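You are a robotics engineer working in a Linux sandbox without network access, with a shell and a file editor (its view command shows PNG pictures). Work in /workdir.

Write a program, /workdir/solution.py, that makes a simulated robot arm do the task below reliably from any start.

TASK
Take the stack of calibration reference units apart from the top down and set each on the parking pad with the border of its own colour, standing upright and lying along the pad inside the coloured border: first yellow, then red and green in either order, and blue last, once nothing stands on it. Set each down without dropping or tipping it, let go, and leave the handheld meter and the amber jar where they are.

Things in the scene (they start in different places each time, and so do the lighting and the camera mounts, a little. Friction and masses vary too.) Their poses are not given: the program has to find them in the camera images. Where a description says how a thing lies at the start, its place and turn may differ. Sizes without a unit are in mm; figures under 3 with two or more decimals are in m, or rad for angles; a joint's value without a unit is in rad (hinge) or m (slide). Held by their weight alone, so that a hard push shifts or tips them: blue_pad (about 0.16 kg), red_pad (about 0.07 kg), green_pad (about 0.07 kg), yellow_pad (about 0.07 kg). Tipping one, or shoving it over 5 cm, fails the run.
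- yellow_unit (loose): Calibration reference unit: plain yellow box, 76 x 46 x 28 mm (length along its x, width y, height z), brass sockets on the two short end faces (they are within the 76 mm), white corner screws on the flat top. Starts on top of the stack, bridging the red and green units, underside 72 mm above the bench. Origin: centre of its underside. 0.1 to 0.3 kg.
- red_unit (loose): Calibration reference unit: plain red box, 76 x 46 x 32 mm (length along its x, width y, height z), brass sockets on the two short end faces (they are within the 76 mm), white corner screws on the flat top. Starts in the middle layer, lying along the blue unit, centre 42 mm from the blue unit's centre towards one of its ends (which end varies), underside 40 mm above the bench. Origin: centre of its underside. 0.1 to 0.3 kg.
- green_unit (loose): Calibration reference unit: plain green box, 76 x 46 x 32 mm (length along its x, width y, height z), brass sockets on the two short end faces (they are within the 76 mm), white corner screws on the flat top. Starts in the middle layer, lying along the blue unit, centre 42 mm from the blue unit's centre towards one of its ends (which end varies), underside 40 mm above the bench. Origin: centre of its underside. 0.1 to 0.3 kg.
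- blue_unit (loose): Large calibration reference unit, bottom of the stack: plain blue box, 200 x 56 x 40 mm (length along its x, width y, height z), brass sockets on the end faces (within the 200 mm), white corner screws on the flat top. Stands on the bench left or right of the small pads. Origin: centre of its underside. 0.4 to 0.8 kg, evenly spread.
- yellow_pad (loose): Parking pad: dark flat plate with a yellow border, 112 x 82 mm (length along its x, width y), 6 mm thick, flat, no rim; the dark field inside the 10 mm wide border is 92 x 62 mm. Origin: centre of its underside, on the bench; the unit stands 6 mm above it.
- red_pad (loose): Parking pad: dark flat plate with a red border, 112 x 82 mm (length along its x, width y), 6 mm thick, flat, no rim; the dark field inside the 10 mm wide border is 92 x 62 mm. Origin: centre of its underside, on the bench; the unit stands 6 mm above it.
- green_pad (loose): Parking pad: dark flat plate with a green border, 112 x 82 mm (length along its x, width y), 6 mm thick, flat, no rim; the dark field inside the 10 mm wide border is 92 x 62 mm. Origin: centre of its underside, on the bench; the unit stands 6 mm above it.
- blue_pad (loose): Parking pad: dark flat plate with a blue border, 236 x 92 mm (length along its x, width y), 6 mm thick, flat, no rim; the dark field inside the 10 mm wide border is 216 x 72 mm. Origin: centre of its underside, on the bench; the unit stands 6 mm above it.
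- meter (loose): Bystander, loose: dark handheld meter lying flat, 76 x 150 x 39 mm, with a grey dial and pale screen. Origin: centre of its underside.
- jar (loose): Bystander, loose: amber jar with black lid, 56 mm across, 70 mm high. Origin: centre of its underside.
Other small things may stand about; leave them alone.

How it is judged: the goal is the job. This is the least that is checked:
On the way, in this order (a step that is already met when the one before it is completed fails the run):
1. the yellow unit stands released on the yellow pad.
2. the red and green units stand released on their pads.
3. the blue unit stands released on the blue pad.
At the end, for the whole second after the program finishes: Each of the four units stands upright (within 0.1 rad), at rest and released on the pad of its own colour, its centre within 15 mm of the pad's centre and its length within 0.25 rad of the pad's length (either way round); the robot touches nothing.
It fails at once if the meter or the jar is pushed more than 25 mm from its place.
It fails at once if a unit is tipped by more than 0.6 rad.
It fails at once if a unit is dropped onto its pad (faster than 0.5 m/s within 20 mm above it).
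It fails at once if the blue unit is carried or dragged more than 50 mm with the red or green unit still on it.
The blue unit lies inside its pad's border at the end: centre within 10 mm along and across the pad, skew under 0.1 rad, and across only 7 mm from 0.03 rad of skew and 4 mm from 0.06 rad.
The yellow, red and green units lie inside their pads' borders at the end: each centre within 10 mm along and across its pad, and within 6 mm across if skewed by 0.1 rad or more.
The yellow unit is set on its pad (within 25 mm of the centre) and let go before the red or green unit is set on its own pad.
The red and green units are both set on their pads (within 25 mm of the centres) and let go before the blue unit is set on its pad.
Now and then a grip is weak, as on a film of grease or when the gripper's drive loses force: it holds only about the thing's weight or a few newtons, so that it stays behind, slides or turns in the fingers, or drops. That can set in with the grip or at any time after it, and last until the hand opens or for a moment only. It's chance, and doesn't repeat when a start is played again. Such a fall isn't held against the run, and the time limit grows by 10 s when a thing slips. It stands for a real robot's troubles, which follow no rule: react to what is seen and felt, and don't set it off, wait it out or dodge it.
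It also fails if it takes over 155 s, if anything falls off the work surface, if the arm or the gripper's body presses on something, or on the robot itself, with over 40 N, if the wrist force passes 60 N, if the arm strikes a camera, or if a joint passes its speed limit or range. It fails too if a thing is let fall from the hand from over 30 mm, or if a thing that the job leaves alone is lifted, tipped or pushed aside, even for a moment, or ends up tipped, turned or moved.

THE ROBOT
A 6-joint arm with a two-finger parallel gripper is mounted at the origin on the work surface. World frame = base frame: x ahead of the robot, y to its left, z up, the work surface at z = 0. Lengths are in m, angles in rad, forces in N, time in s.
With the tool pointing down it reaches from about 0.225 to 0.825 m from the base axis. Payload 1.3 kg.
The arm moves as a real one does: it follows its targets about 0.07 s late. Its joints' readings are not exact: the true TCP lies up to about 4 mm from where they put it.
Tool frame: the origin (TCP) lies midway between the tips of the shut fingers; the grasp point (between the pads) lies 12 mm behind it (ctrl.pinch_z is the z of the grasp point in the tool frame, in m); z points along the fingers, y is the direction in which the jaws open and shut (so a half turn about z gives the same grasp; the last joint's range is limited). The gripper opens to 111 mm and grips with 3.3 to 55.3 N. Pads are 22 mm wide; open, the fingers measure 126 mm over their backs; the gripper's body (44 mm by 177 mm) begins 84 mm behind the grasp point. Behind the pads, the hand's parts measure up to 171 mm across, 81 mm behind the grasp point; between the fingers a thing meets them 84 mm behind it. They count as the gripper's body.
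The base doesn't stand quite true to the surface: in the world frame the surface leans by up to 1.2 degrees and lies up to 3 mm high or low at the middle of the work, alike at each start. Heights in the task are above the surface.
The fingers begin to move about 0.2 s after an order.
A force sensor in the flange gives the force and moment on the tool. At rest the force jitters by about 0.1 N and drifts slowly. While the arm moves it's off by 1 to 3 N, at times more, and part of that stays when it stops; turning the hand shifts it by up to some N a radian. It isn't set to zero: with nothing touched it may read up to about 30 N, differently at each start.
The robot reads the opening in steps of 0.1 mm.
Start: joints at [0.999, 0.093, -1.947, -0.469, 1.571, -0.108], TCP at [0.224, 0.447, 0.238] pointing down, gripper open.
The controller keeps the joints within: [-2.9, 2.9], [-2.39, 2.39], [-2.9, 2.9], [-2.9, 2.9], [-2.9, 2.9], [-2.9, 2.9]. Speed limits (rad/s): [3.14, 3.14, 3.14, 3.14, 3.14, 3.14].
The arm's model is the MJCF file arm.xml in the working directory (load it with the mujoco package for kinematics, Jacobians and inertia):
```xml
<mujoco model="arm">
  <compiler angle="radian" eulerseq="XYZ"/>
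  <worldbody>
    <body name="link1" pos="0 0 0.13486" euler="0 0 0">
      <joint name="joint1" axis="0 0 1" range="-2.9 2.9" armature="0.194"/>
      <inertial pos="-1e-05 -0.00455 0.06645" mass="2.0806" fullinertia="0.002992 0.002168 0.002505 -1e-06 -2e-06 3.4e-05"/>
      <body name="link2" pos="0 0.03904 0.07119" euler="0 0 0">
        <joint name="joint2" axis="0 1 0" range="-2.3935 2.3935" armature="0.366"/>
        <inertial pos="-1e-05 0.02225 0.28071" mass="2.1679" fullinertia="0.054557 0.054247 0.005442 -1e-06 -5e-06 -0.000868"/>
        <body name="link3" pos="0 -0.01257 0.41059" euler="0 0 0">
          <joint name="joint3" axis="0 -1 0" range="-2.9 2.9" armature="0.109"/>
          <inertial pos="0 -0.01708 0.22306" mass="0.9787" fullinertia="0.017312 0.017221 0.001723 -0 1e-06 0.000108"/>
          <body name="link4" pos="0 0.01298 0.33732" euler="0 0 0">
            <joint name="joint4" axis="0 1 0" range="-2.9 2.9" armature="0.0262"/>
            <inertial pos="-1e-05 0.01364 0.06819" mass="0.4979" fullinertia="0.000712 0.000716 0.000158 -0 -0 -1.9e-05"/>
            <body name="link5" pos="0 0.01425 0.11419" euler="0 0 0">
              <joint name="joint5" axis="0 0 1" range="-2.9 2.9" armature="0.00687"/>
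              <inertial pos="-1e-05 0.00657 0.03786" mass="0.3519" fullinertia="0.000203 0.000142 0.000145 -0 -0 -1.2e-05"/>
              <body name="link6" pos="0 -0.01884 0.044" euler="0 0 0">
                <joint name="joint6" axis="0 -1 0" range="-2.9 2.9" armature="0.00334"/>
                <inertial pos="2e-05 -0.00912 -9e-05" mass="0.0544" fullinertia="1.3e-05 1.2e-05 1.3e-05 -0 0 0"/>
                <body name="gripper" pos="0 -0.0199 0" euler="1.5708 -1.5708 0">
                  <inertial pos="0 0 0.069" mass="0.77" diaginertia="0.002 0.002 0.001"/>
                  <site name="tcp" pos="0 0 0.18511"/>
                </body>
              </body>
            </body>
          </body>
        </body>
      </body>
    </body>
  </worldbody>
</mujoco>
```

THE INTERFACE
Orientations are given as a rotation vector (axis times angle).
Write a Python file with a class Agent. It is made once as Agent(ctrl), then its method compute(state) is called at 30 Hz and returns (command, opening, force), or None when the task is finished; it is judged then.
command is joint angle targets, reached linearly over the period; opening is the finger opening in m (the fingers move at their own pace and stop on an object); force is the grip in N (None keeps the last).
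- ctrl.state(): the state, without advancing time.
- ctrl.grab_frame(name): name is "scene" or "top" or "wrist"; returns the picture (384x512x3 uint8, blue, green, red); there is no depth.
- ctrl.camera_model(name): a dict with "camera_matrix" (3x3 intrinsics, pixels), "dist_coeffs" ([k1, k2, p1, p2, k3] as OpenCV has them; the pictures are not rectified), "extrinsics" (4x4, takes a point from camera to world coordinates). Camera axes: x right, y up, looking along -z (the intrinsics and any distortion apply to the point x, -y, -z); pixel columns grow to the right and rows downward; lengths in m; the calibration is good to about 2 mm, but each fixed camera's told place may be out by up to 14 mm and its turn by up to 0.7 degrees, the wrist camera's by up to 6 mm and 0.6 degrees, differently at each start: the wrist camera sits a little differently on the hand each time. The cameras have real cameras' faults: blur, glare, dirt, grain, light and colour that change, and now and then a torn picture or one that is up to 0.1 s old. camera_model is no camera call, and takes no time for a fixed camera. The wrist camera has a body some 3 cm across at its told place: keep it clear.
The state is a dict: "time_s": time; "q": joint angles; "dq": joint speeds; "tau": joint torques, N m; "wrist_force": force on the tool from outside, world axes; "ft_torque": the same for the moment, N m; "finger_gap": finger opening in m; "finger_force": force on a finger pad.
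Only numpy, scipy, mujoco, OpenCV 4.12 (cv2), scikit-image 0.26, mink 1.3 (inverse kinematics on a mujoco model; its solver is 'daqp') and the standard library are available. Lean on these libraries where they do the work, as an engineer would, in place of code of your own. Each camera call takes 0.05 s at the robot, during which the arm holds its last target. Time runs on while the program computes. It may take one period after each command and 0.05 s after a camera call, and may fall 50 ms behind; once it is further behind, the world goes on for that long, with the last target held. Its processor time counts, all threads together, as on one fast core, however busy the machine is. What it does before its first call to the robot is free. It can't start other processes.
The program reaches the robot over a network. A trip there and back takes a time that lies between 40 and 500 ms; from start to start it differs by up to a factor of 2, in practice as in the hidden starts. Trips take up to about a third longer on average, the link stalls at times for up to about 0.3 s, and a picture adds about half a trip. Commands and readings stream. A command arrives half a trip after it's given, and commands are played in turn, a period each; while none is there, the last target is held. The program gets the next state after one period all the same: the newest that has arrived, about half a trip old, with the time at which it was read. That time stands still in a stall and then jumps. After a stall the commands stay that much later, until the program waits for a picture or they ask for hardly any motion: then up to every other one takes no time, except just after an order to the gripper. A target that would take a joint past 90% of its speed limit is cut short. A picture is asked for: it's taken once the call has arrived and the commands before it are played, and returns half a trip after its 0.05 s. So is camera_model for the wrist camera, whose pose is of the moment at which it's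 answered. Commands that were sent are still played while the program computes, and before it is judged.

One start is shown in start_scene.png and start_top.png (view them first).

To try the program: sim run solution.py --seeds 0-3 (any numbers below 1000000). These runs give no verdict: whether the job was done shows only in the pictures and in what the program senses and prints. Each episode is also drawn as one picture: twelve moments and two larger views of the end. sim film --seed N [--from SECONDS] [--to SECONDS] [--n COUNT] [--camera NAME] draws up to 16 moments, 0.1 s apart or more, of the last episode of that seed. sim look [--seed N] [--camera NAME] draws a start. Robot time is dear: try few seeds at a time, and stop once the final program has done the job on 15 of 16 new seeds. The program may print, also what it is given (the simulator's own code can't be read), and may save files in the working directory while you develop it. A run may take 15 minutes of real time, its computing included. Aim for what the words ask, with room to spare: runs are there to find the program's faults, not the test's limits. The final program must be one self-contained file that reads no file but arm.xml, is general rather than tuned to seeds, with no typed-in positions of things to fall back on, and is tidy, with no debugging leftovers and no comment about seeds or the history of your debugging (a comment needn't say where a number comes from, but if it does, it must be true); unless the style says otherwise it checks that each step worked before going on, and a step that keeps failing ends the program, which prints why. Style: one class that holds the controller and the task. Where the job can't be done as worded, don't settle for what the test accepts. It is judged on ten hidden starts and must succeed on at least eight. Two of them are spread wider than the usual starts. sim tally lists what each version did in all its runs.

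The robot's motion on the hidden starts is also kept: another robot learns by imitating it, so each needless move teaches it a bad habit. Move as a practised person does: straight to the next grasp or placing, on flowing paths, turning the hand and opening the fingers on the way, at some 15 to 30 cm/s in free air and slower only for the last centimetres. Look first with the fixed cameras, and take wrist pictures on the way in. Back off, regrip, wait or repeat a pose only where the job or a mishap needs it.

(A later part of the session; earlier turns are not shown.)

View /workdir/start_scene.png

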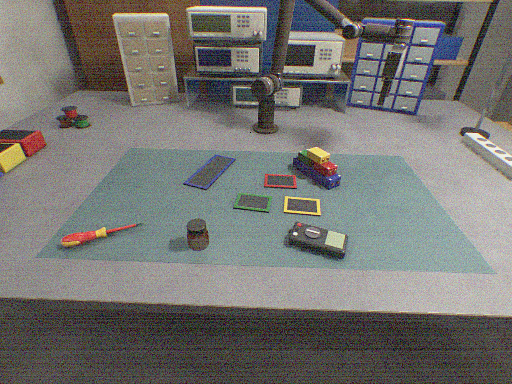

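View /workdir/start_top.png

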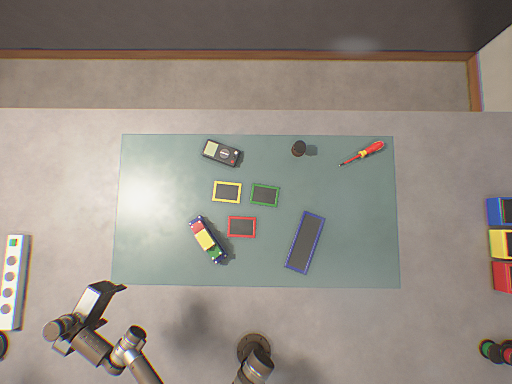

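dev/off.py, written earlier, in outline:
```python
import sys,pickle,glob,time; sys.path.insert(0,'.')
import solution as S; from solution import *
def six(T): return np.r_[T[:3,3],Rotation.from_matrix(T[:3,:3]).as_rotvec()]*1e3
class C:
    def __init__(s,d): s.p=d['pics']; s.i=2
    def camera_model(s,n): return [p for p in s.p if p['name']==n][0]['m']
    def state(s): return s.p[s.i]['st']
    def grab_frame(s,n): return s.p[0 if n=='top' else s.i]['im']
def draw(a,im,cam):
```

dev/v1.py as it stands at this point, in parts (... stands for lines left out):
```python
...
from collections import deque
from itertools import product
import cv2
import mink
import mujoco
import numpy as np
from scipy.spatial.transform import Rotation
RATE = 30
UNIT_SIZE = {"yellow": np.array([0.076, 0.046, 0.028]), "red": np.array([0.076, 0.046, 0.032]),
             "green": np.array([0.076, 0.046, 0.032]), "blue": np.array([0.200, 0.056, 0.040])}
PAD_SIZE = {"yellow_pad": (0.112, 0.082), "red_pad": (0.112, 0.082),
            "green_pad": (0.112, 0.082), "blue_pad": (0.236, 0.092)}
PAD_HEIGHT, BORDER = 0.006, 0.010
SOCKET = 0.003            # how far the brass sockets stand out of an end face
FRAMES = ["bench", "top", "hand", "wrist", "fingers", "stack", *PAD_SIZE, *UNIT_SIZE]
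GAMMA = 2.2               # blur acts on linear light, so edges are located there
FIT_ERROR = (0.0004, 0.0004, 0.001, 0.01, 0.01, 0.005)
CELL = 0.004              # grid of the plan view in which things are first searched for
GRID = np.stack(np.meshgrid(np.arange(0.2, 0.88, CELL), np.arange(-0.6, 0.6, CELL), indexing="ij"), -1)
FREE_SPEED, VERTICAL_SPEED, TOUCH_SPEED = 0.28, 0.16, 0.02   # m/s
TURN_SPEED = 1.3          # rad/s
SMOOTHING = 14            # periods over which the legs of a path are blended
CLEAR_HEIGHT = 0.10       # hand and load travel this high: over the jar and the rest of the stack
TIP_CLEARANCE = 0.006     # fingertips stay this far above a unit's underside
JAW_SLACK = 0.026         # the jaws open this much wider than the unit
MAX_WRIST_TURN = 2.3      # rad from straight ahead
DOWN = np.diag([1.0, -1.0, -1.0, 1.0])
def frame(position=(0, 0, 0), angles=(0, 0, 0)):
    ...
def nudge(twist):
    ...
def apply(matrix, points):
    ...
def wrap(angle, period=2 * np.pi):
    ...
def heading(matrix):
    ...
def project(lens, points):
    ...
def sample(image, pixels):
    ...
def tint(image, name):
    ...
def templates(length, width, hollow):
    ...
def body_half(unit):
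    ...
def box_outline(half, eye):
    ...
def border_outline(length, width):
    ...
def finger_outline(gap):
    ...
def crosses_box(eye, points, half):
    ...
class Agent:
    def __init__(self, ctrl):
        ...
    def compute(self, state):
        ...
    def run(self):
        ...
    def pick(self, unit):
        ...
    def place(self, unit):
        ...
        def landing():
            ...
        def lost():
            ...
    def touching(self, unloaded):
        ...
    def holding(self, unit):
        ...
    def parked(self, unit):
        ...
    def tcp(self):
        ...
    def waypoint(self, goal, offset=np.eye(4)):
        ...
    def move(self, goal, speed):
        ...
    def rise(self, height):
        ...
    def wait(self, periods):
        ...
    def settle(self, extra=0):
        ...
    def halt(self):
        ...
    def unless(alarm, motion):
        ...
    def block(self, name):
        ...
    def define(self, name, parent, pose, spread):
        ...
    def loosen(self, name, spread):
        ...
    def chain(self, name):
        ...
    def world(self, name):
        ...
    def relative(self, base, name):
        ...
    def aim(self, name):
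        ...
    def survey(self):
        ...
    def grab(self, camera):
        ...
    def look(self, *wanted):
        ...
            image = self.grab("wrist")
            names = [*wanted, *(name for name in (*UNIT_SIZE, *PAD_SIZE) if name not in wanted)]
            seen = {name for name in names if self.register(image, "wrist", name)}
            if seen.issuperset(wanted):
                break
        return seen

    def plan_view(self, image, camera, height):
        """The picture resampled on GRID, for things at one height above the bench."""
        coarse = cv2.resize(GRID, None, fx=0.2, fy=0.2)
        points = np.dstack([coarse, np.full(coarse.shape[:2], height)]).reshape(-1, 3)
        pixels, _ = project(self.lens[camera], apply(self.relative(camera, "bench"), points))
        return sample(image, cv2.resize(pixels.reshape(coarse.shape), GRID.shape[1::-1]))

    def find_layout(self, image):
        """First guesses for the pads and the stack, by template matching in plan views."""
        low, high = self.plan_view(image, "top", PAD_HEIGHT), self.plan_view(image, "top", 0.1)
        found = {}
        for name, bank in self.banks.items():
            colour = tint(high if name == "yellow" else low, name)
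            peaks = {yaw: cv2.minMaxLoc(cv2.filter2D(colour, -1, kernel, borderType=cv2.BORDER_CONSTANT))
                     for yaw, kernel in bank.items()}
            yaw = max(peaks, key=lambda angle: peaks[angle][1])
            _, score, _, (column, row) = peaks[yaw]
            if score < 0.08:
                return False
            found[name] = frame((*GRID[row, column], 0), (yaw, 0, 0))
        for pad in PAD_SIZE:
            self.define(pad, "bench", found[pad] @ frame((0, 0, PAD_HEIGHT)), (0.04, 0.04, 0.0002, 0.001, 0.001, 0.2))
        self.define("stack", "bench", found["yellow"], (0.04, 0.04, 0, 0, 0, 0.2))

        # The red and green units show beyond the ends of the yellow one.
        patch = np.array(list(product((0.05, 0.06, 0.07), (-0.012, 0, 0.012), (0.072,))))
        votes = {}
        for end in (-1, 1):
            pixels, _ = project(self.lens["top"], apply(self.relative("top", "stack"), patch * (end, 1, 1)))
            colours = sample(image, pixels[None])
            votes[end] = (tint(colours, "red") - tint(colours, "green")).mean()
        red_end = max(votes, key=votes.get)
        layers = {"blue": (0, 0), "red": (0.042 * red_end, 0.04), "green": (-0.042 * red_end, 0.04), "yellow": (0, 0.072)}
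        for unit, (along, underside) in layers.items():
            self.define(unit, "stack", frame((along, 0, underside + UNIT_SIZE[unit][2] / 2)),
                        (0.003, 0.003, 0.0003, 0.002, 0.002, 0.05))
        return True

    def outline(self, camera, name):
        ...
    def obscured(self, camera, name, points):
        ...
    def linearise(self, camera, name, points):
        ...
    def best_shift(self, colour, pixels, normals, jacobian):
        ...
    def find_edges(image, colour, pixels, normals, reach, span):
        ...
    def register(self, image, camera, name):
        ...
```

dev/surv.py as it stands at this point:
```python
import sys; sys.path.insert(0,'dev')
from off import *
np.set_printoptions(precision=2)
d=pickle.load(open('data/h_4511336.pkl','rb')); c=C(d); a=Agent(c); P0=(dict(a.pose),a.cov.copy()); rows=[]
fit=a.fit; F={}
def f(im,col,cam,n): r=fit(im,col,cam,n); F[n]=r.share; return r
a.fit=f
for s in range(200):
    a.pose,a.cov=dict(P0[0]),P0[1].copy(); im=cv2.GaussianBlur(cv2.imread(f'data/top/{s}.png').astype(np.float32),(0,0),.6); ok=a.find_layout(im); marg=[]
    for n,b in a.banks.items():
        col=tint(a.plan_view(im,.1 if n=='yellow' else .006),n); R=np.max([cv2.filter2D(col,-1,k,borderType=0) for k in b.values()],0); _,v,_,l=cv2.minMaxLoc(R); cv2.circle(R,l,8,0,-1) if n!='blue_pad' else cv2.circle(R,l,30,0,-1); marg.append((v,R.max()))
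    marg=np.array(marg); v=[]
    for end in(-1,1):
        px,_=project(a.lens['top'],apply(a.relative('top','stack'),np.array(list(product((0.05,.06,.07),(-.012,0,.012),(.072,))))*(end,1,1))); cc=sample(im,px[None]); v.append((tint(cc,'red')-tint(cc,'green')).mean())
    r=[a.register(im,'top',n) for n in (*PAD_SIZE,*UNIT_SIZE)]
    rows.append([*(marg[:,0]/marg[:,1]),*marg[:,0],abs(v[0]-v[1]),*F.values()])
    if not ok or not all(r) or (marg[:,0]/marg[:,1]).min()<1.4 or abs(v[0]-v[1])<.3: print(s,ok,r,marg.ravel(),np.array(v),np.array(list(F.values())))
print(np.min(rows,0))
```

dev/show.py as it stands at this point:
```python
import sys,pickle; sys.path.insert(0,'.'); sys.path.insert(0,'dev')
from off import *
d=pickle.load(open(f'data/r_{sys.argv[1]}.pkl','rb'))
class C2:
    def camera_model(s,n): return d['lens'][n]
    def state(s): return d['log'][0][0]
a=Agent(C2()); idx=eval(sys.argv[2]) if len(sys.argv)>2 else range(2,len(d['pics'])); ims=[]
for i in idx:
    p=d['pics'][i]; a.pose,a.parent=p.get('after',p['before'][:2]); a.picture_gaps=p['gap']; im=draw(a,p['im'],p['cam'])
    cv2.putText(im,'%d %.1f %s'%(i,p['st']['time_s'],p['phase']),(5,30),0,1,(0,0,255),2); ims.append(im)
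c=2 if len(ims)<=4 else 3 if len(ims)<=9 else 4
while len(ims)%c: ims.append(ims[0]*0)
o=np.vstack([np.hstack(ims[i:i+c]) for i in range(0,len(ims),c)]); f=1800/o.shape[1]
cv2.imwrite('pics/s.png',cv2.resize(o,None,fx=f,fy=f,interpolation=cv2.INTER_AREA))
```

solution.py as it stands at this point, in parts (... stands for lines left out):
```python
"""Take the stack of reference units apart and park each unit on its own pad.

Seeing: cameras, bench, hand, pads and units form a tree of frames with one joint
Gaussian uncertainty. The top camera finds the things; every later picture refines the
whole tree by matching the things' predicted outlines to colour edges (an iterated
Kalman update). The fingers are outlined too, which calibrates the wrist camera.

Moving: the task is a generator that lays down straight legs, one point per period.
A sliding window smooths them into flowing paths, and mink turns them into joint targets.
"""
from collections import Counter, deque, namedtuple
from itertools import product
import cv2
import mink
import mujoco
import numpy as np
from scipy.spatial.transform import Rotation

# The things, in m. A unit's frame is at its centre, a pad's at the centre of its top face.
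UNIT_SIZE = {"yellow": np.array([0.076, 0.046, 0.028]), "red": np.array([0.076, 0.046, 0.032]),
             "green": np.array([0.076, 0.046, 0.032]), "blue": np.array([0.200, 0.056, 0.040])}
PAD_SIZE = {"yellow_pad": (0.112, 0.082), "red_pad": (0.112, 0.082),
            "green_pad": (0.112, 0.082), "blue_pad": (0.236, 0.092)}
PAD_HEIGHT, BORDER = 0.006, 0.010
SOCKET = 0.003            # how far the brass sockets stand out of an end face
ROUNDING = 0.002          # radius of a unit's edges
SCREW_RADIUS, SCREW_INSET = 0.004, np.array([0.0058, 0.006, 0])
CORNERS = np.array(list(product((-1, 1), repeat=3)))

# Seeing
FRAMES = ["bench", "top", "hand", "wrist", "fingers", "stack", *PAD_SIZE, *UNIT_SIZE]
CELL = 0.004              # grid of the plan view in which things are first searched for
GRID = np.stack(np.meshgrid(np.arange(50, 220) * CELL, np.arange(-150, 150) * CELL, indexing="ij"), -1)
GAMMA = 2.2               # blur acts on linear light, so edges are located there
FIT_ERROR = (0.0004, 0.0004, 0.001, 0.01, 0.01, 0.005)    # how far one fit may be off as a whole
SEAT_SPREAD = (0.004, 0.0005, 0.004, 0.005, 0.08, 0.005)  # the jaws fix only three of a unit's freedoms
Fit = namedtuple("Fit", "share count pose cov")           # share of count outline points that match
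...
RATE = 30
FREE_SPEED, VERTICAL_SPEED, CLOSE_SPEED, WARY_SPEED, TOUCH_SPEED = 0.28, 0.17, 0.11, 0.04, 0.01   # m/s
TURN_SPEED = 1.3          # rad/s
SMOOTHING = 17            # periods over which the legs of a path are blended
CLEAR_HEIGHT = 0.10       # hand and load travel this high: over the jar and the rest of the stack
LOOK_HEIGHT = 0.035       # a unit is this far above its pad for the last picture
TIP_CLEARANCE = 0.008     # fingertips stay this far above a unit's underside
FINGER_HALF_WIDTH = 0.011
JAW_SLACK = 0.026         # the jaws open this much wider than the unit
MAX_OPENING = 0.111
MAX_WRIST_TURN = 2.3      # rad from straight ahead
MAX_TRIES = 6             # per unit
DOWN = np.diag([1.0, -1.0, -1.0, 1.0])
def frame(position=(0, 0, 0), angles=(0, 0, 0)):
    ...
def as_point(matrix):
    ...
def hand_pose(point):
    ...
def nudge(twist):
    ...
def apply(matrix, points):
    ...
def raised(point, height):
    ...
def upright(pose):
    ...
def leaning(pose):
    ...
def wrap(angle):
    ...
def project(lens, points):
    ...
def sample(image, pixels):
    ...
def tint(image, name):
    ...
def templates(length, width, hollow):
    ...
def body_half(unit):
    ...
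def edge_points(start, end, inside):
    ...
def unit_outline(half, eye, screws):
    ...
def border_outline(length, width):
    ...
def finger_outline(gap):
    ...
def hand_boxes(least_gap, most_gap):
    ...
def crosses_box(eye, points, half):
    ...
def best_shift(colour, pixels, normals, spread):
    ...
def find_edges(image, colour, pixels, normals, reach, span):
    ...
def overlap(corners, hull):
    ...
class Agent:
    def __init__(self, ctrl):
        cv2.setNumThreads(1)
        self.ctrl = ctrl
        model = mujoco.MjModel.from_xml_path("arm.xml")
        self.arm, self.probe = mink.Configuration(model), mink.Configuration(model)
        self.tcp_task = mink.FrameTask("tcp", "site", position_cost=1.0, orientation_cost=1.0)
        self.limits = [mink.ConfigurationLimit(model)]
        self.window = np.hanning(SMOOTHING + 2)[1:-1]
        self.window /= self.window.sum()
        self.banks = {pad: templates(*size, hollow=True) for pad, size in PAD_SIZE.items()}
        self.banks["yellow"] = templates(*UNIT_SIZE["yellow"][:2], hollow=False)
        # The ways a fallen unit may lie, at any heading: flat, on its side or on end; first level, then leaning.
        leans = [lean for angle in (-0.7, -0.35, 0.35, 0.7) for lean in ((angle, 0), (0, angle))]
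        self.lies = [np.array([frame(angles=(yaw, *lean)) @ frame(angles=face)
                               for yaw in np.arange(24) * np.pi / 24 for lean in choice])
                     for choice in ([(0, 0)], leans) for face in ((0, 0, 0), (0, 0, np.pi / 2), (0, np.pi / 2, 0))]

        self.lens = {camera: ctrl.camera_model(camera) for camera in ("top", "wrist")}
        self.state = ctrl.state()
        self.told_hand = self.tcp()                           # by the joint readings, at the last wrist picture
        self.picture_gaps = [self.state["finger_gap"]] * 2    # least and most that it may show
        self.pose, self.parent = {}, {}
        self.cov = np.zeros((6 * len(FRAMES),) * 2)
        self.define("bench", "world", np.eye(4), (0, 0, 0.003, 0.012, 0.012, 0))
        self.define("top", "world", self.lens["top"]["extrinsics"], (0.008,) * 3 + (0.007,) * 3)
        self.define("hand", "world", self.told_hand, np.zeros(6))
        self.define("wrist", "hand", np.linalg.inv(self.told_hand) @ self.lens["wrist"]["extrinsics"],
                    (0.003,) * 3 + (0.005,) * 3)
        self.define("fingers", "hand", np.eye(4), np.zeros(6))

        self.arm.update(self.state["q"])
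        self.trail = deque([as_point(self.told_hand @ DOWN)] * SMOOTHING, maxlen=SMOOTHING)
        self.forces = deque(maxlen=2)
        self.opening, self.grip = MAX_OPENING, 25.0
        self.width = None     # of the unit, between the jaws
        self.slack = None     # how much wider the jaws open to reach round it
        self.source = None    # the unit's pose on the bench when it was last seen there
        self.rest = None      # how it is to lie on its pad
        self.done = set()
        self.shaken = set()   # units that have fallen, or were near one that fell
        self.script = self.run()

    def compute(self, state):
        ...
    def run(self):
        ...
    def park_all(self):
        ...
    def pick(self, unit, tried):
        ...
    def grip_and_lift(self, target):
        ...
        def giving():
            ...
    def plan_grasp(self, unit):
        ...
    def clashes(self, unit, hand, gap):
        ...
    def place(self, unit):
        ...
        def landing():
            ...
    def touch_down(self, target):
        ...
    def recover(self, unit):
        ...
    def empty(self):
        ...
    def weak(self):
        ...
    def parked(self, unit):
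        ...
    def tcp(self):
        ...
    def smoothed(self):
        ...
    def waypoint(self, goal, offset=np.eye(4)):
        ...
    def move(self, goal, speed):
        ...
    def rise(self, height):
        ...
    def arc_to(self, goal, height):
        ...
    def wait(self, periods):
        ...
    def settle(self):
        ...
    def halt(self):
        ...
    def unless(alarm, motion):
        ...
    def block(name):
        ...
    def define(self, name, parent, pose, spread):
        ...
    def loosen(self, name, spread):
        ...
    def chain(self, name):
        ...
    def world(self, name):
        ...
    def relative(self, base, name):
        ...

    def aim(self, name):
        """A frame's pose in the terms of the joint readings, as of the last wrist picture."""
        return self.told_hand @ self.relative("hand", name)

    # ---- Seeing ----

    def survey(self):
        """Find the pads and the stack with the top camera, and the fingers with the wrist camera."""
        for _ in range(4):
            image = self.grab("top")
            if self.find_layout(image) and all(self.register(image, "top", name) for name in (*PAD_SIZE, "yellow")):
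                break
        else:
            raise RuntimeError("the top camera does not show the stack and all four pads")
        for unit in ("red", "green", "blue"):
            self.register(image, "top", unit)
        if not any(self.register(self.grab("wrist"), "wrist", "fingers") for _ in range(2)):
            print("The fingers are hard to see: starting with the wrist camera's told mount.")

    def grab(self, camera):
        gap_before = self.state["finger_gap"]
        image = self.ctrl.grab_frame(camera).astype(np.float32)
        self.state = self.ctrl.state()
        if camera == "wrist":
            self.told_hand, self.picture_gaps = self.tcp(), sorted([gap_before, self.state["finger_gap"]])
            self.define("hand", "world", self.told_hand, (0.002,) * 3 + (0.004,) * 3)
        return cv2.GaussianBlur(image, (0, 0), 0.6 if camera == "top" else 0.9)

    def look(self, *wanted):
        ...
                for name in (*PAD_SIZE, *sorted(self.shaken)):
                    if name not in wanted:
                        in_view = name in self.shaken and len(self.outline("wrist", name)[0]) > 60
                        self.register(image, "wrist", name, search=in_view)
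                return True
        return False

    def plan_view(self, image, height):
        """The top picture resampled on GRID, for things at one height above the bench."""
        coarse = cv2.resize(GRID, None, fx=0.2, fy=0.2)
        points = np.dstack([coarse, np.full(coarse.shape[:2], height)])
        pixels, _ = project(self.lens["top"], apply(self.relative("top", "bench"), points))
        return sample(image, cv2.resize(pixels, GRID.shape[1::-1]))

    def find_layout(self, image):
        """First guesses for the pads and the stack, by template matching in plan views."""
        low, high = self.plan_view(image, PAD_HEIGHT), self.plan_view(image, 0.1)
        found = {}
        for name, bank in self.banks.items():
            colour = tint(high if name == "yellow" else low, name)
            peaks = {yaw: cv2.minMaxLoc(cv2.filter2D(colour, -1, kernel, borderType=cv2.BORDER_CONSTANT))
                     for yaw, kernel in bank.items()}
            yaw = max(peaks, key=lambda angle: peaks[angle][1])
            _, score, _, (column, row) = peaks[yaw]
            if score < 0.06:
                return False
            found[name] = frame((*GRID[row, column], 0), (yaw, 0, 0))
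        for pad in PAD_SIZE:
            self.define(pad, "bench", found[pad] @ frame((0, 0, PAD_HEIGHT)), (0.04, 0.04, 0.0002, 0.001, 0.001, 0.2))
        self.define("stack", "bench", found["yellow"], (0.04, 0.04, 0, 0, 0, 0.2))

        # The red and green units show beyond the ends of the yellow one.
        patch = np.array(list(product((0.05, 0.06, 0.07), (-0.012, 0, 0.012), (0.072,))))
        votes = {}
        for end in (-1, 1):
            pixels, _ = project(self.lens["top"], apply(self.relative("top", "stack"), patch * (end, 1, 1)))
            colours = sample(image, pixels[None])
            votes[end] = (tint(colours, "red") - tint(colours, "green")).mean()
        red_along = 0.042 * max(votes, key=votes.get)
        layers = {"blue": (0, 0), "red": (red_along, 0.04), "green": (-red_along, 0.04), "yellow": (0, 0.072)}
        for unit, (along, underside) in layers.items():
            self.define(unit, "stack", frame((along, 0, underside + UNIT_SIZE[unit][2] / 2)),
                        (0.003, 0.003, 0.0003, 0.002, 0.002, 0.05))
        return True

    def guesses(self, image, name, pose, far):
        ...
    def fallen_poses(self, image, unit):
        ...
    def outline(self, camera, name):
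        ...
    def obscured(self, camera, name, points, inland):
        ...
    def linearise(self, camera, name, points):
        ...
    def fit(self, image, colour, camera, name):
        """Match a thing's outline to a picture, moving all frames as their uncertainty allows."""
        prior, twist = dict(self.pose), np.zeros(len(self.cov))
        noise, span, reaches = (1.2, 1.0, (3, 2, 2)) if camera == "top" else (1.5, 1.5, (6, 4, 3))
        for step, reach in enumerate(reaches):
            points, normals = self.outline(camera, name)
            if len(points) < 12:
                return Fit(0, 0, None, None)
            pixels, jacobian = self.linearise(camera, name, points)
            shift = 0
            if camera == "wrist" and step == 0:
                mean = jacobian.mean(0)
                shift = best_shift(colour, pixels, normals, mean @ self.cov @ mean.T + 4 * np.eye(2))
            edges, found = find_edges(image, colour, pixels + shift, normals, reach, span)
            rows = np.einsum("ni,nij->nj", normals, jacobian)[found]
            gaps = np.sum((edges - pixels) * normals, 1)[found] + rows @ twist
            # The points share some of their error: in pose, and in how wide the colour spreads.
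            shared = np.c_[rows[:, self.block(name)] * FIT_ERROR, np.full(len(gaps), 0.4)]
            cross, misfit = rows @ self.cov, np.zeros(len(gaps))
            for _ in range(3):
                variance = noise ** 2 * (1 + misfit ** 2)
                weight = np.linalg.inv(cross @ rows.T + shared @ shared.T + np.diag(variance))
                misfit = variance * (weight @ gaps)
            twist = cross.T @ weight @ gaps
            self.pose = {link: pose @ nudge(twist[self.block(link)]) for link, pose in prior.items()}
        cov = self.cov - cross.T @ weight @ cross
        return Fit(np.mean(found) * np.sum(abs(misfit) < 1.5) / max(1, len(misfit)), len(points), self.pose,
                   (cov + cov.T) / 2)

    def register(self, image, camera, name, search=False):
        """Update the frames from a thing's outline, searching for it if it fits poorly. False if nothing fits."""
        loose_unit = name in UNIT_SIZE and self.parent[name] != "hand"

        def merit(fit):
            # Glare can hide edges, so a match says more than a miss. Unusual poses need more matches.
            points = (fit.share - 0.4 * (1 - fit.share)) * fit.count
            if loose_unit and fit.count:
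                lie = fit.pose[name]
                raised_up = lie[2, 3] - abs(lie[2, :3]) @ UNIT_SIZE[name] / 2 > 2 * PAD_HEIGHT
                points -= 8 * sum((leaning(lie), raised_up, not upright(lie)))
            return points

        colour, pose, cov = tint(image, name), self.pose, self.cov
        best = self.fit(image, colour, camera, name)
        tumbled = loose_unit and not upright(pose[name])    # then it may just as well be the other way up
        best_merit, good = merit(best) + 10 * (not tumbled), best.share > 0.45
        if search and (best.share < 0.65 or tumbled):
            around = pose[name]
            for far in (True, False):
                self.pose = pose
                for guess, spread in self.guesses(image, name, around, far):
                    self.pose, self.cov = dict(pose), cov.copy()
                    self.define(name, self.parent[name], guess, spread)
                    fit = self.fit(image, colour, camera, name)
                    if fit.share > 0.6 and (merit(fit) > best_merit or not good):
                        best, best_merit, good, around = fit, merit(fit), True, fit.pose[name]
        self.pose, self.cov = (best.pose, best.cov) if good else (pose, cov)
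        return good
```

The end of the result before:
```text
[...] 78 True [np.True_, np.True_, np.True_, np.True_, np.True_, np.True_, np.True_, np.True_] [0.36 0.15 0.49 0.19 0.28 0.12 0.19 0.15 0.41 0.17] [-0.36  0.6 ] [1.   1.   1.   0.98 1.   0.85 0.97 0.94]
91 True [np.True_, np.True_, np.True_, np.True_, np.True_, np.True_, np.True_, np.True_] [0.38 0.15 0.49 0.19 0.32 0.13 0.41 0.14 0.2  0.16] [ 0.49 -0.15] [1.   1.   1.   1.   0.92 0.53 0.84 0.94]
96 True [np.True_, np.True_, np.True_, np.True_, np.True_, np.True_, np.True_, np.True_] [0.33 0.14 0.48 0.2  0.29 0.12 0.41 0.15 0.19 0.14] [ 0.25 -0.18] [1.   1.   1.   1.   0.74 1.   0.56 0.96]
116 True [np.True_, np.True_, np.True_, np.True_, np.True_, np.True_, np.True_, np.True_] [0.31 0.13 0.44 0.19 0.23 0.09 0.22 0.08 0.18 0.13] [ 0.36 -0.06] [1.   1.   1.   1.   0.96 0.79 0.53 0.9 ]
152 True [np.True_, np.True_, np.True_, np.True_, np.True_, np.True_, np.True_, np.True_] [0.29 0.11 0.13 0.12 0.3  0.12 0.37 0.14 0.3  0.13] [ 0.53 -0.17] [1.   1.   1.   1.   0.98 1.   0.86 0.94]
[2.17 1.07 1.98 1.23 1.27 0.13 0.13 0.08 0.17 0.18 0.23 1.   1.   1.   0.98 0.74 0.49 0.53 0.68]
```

```bash
cd /workdir; python3 - <<'E'
s=open('solution.py').read()
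def rep(a,b):
    global s
    assert s.count(a)==1,a
    s=s.replace(a,b)
def between(a,b,new):
    global s
    i=s.index(a); j=s.index(b,i) if b else len(s); s=s[:i]+new+s[j:]
between("    def survey","    def grab",'''    def survey(self):
        """Find the stack and the pads with the fixed cameras, and the fingers with the wrist camera."""
        missing = ["yellow", *PAD_SIZE]
        for camera in FIXED_CAMERAS * 2:
            image = self.grab(camera)
            missing = [name for name in missing if not self.locate(image, camera, name)]
            if not missing:
                break
        else:
            raise RuntimeError(f"the fixed cameras do not show {', '.join(missing)}")
        if not any(self.register(self.grab("wrist"), "wrist", "fingers") for _ in range(2)):
            print("The fingers are hard to see: starting with the wrist camera's told mount.")

''')
between("    def plan_view","        # The red and green units show",'''    def plan_view(self, image, camera, height):
        """The picture resampled on GRID, for things at one height above the bench."""
        coarse = cv2.resize(GRID, None, fx=0.2, fy=0.2)
        points = np.dstack([coarse, np.full(coarse.shape[:2], height)])
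        pixels, _ = project(self.lens[camera], apply(self.relative(camera, "bench"), points))
        return sample(image, cv2.resize(pixels, GRID.shape[1::-1]))

    def locate(self, image, camera, name):
        """Find a pad, or the stack by its yellow unit: the best template match whose outline fits too."""
        is_pad = name in PAD_SIZE
        colour = tint(self.plan_view(image, camera, PAD_HEIGHT if is_pad else STACK_HEIGHT), name)
        yaws, kernels = zip(*self.banks[name].items())
        scores = np.array([cv2.filter2D(colour, -1, kernel, borderType=cv2.BORDER_CONSTANT) for kernel in kernels])
        before = dict(self.pose)
        for _ in range(3):
            turn, row, column = np.unravel_index(scores.argmax(), scores.shape)
            place = frame((*GRID[row, column], PAD_HEIGHT * is_pad), (yaws[turn], 0, 0))
            if is_pad:
                self.define(name, "bench", place, (0.04, 0.04, 0.0002, 0.001, 0.001, 0.2))
            else:
                self.build_stack(image, camera, place)
            if self.register(image, camera, name, least=0.8 if is_pad else 0.6):
                for unit in () if is_pad else ("red", "green", "blue"):
                    self.register(image, camera, unit)
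                return True
            scores[:, np.linalg.norm(GRID - GRID[row, column], axis=2) < 0.04] = 0
        self.pose = before
        return False

    def build_stack(self, image, camera, place):
        """Set up the frames of the stack and its units at a place on the bench."""
        self.define("stack", "bench", place, (0.04, 0.04, 0, 0, 0, 0.2))
''')
rep("""            pixels, _ = project(self.lens["top"], apply(self.relative("top", "stack"), patch""","""            pixels, _ = project(self.lens[camera], apply(self.relative(camera, "stack"), patch""")
rep("""0.002, 0.002, 0.05))
        return True
""","""0.002, 0.002, 0.05))
""")
rep("search=False):","search=False, least=0.45):")
rep("best.share > 0.45","best.share > least")
rep('FRAMES = ["bench", "top", "hand"','FIXED_CAMERAS = ("top", "scene")\nFRAMES = ["bench", *FIXED_CAMERAS, "hand"')
rep("PAD_HEIGHT, BORDER = 0.006, 0.010","PAD_HEIGHT, BORDER, STACK_HEIGHT = 0.006, 0.010, 0.100")
rep('for camera in ("top", "wrist")}','for camera in (*FIXED_CAMERAS, "wrist")}')
rep("""        self.define("top", "world", self.lens["top"]["extrinsics"], (0.008,) * 3 + (0.007,) * 3)
""","""        for camera in FIXED_CAMERAS:
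            self.define(camera, "world", self.lens[camera]["extrinsics"], (0.008,) * 3 + (0.007,) * 3)
""")
rep("""        self.pose, self.parent = {}, {}
""","""        self.pose, self.parent = dict.fromkeys(FRAMES, np.eye(4)), dict.fromkeys(FRAMES, "bench")
""")
rep('0.6 if camera == "top" else 0.9','0.9 if camera == "wrist" else 0.6')
rep('(1.2, 1.0, (3, 2, 2)) if camera == "top" else (1.5, 1.5, (6, 4, 3))','(1.5, 1.5, (6, 4, 3)) if camera == "wrist" else (1.2, 1.0, (3, 2, 2))')
rep("The top camera finds the things;","The top camera finds the things, helped out by the scene camera;\n")
open('solution.py','w').write(s)
E
for s in $(seq 0 39); do f=$(sim look --seed $s --camera scene | awk '{print $2}'); mv $f data/scene/$s.png; done
cat > dev/surv.py <<'E'
import sys; sys.path.insert(0,'dev')
from off import *
np.set_printoptions(precision=2)
d=pickle.load(open('data/h_4511336.pkl','rb')); c=C(d); a=Agent(c); P0=(dict(a.pose),a.cov.copy()); ims=[]
names=['yellow',*PAD_SIZE]
def run(cam,s,fade=None):
    a.pose,a.cov=dict(P0[0]),P0[1].copy(); raw=cv2.imread(f'data/{cam}/{s}.png'); im=raw.astype(np.float32)
    if fade is not None:
        u=project(a.lens[cam],apply(a.relative(cam,'bench'),fade[None]))[0][0]; cv2.circle(im,tuple(u.astype(int)),32,(240,240,240),-1)
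    im=cv2.GaussianBlur(im,(0,0),.6); r=[bool(a.locate(im,cam,n)) for n in names]; return r,np.array([a.relative('bench',n)[:3,3] for n in names]),raw
bad=0
for s in range(200):
    t=time.time(); r,P,_=run('top',s); t=time.time()-t
    if not all(r): print('top',s,r)
    if s<40:
        k=s%5; r2,_,_=run('top',s,P[k])
        if r2[k]: print('false positive',s,names[k])
        r,Q,raw=run('scene',s); print(s,'%.2f'%t,[int(x) for x in r],np.linalg.norm((P-Q)-np.median(P-Q,0),axis=1).round(2))
        if s<12: ims.append(draw(a,raw,'scene')[260:500,280:760])
cv2.imwrite('pics/s.png',np.vstack([np.hstack(ims[i:i+3]) for i in range(0,12,3)]))
E
OMP_NUM_THREADS=1 python3 dev/surv.py
```

View /workdir/pics/s.png

```text
0 0.37 [1, 1, 1, 1, 1] [0.   0.01 0.   0.   0.  ]
1 0.37 [1, 1, 1, 1, 1] [0.   0.   0.   0.   0.01]
2 0.38 [0, 1, 1, 1, 1] [0.63 0.   0.   0.   0.  ]
3 0.48 [1, 1, 1, 1, 1] [0.   0.   0.   0.   0.01]
4 0.50 [1, 1, 1, 1, 1] [0.01 0.   0.   0.   0.01]
false positive 5 yellow
5 0.36 [1, 1, 1, 1, 1] [0.01 0.   0.   0.   0.01]
6 0.36 [1, 1, 1, 1, 1] [0.01 0.01 0.   0.   0.  ]
7 0.37 [1, 1, 1, 1, 1] [0.01 0.   0.01 0.   0.01]
8 0.37 [0, 1, 1, 1, 1] [0.62 0.   0.   0.   0.01]
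9 0.42 [1, 1, 1, 1, 1] [0.01 0.01 0.   0.   0.01]
false positive 10 yellow
10 0.43 [1, 1, 1, 1, 1] [0.   0.   0.01 0.   0.01]
11 0.50 [1, 1, 1, 1, 1] [0.01 0.01 0.01 0.   0.01]
12 0.36 [0, 1, 1, 1, 1] [0.68 0.   0.   0.01 0.01]
13 0.35 [1, 1, 1, 1, 1] [0.01 0.   0.   0.   0.  ]
14 0.35 [1, 1, 1, 1, 1] [0.01 0.   0.   0.   0.  ]
false positive 15 yellow
15 0.36 [0, 1, 1, 1, 1] [0.63 0.   0.   0.   0.01]
16 0.36 [1, 1, 1, 1, 1] [0. 0. 0. 0. 0.]
17 0.36 [0, 1, 1, 1, 1] [0.66 0.01 0.   0.   0.02]
18 0.39 [0, 1, 1, 1, 1] [0.6 0.  0.  0.  0. ]
19 0.37 [1, 1, 1, 1, 1] [0.01 0.   0.   0.   0.  ]
false positive 20 yellow
20 0.40 [0, 1, 1, 1, 1] [0.67 0.01 0.01 0.   0.  ]
21 0.37 [1, 1, 1, 1, 1] [0.01 0.   0.01 0.   0.02]
22 0.36 [1, 1, 1, 1, 1] [0.01 0.01 0.   0.01 0.01]
23 0.35 [1, 1, 1, 1, 1] [0.01 0.01 0.   0.   0.01]
24 0.36 [1, 1, 1, 1, 1] [0.01 0.   0.   0.   0.  ]
false positive 25 yellow
25 0.37 [1, 1, 1, 1, 1] [0.03 0.   0.01 0.02 0.03]
26 0.46 [1, 1, 1, 1, 1] [0.01 0.   0.   0.   0.01]
27 0.35 [1, 1, 1, 1, 1] [0.   0.01 0.   0.   0.01]
28 0.36 [1, 1, 1, 1, 1] [0. 0. 0. 0. 0.]
29 0.34 [1, 1, 1, 1, 1] [0.02 0.   0.01 0.01 0.02]
false positive 30 yellow
30 0.35 [1, 1, 1, 1, 1] [0.01 0.   0.   0.   0.01]
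31 0.35 [0, 1, 1, 1, 1] [0.53 0.   0.01 0.   0.01]
32 0.38 [1, 1, 1, 1, 1] [0. 0. 0. 0. 0.]
33 0.36 [0, 1, 1, 1, 1] [0.45 0.   0.   0.   0.  ]
34 0.39 [1, 1, 1, 1, 1] [0.02 0.   0.01 0.   0.  ]
false positive 35 yellow
35 0.35 [1, 1, 1, 1, 1] [0.02 0.   0.   0.   0.  ]
36 0.35 [1, 1, 1, 1, 1] [0. 0. 0. 0. 0.]
37 0.35 [1, 1, 1, 1, 1] [0.02 0.   0.   0.   0.01]
38 0.35 [1, 1, 1, 1, 1] [0.01 0.   0.   0.   0.01]
39 0.36 [1, 1, 1, 1, 1] [0.01 0.   0.   0.   0.01]
```

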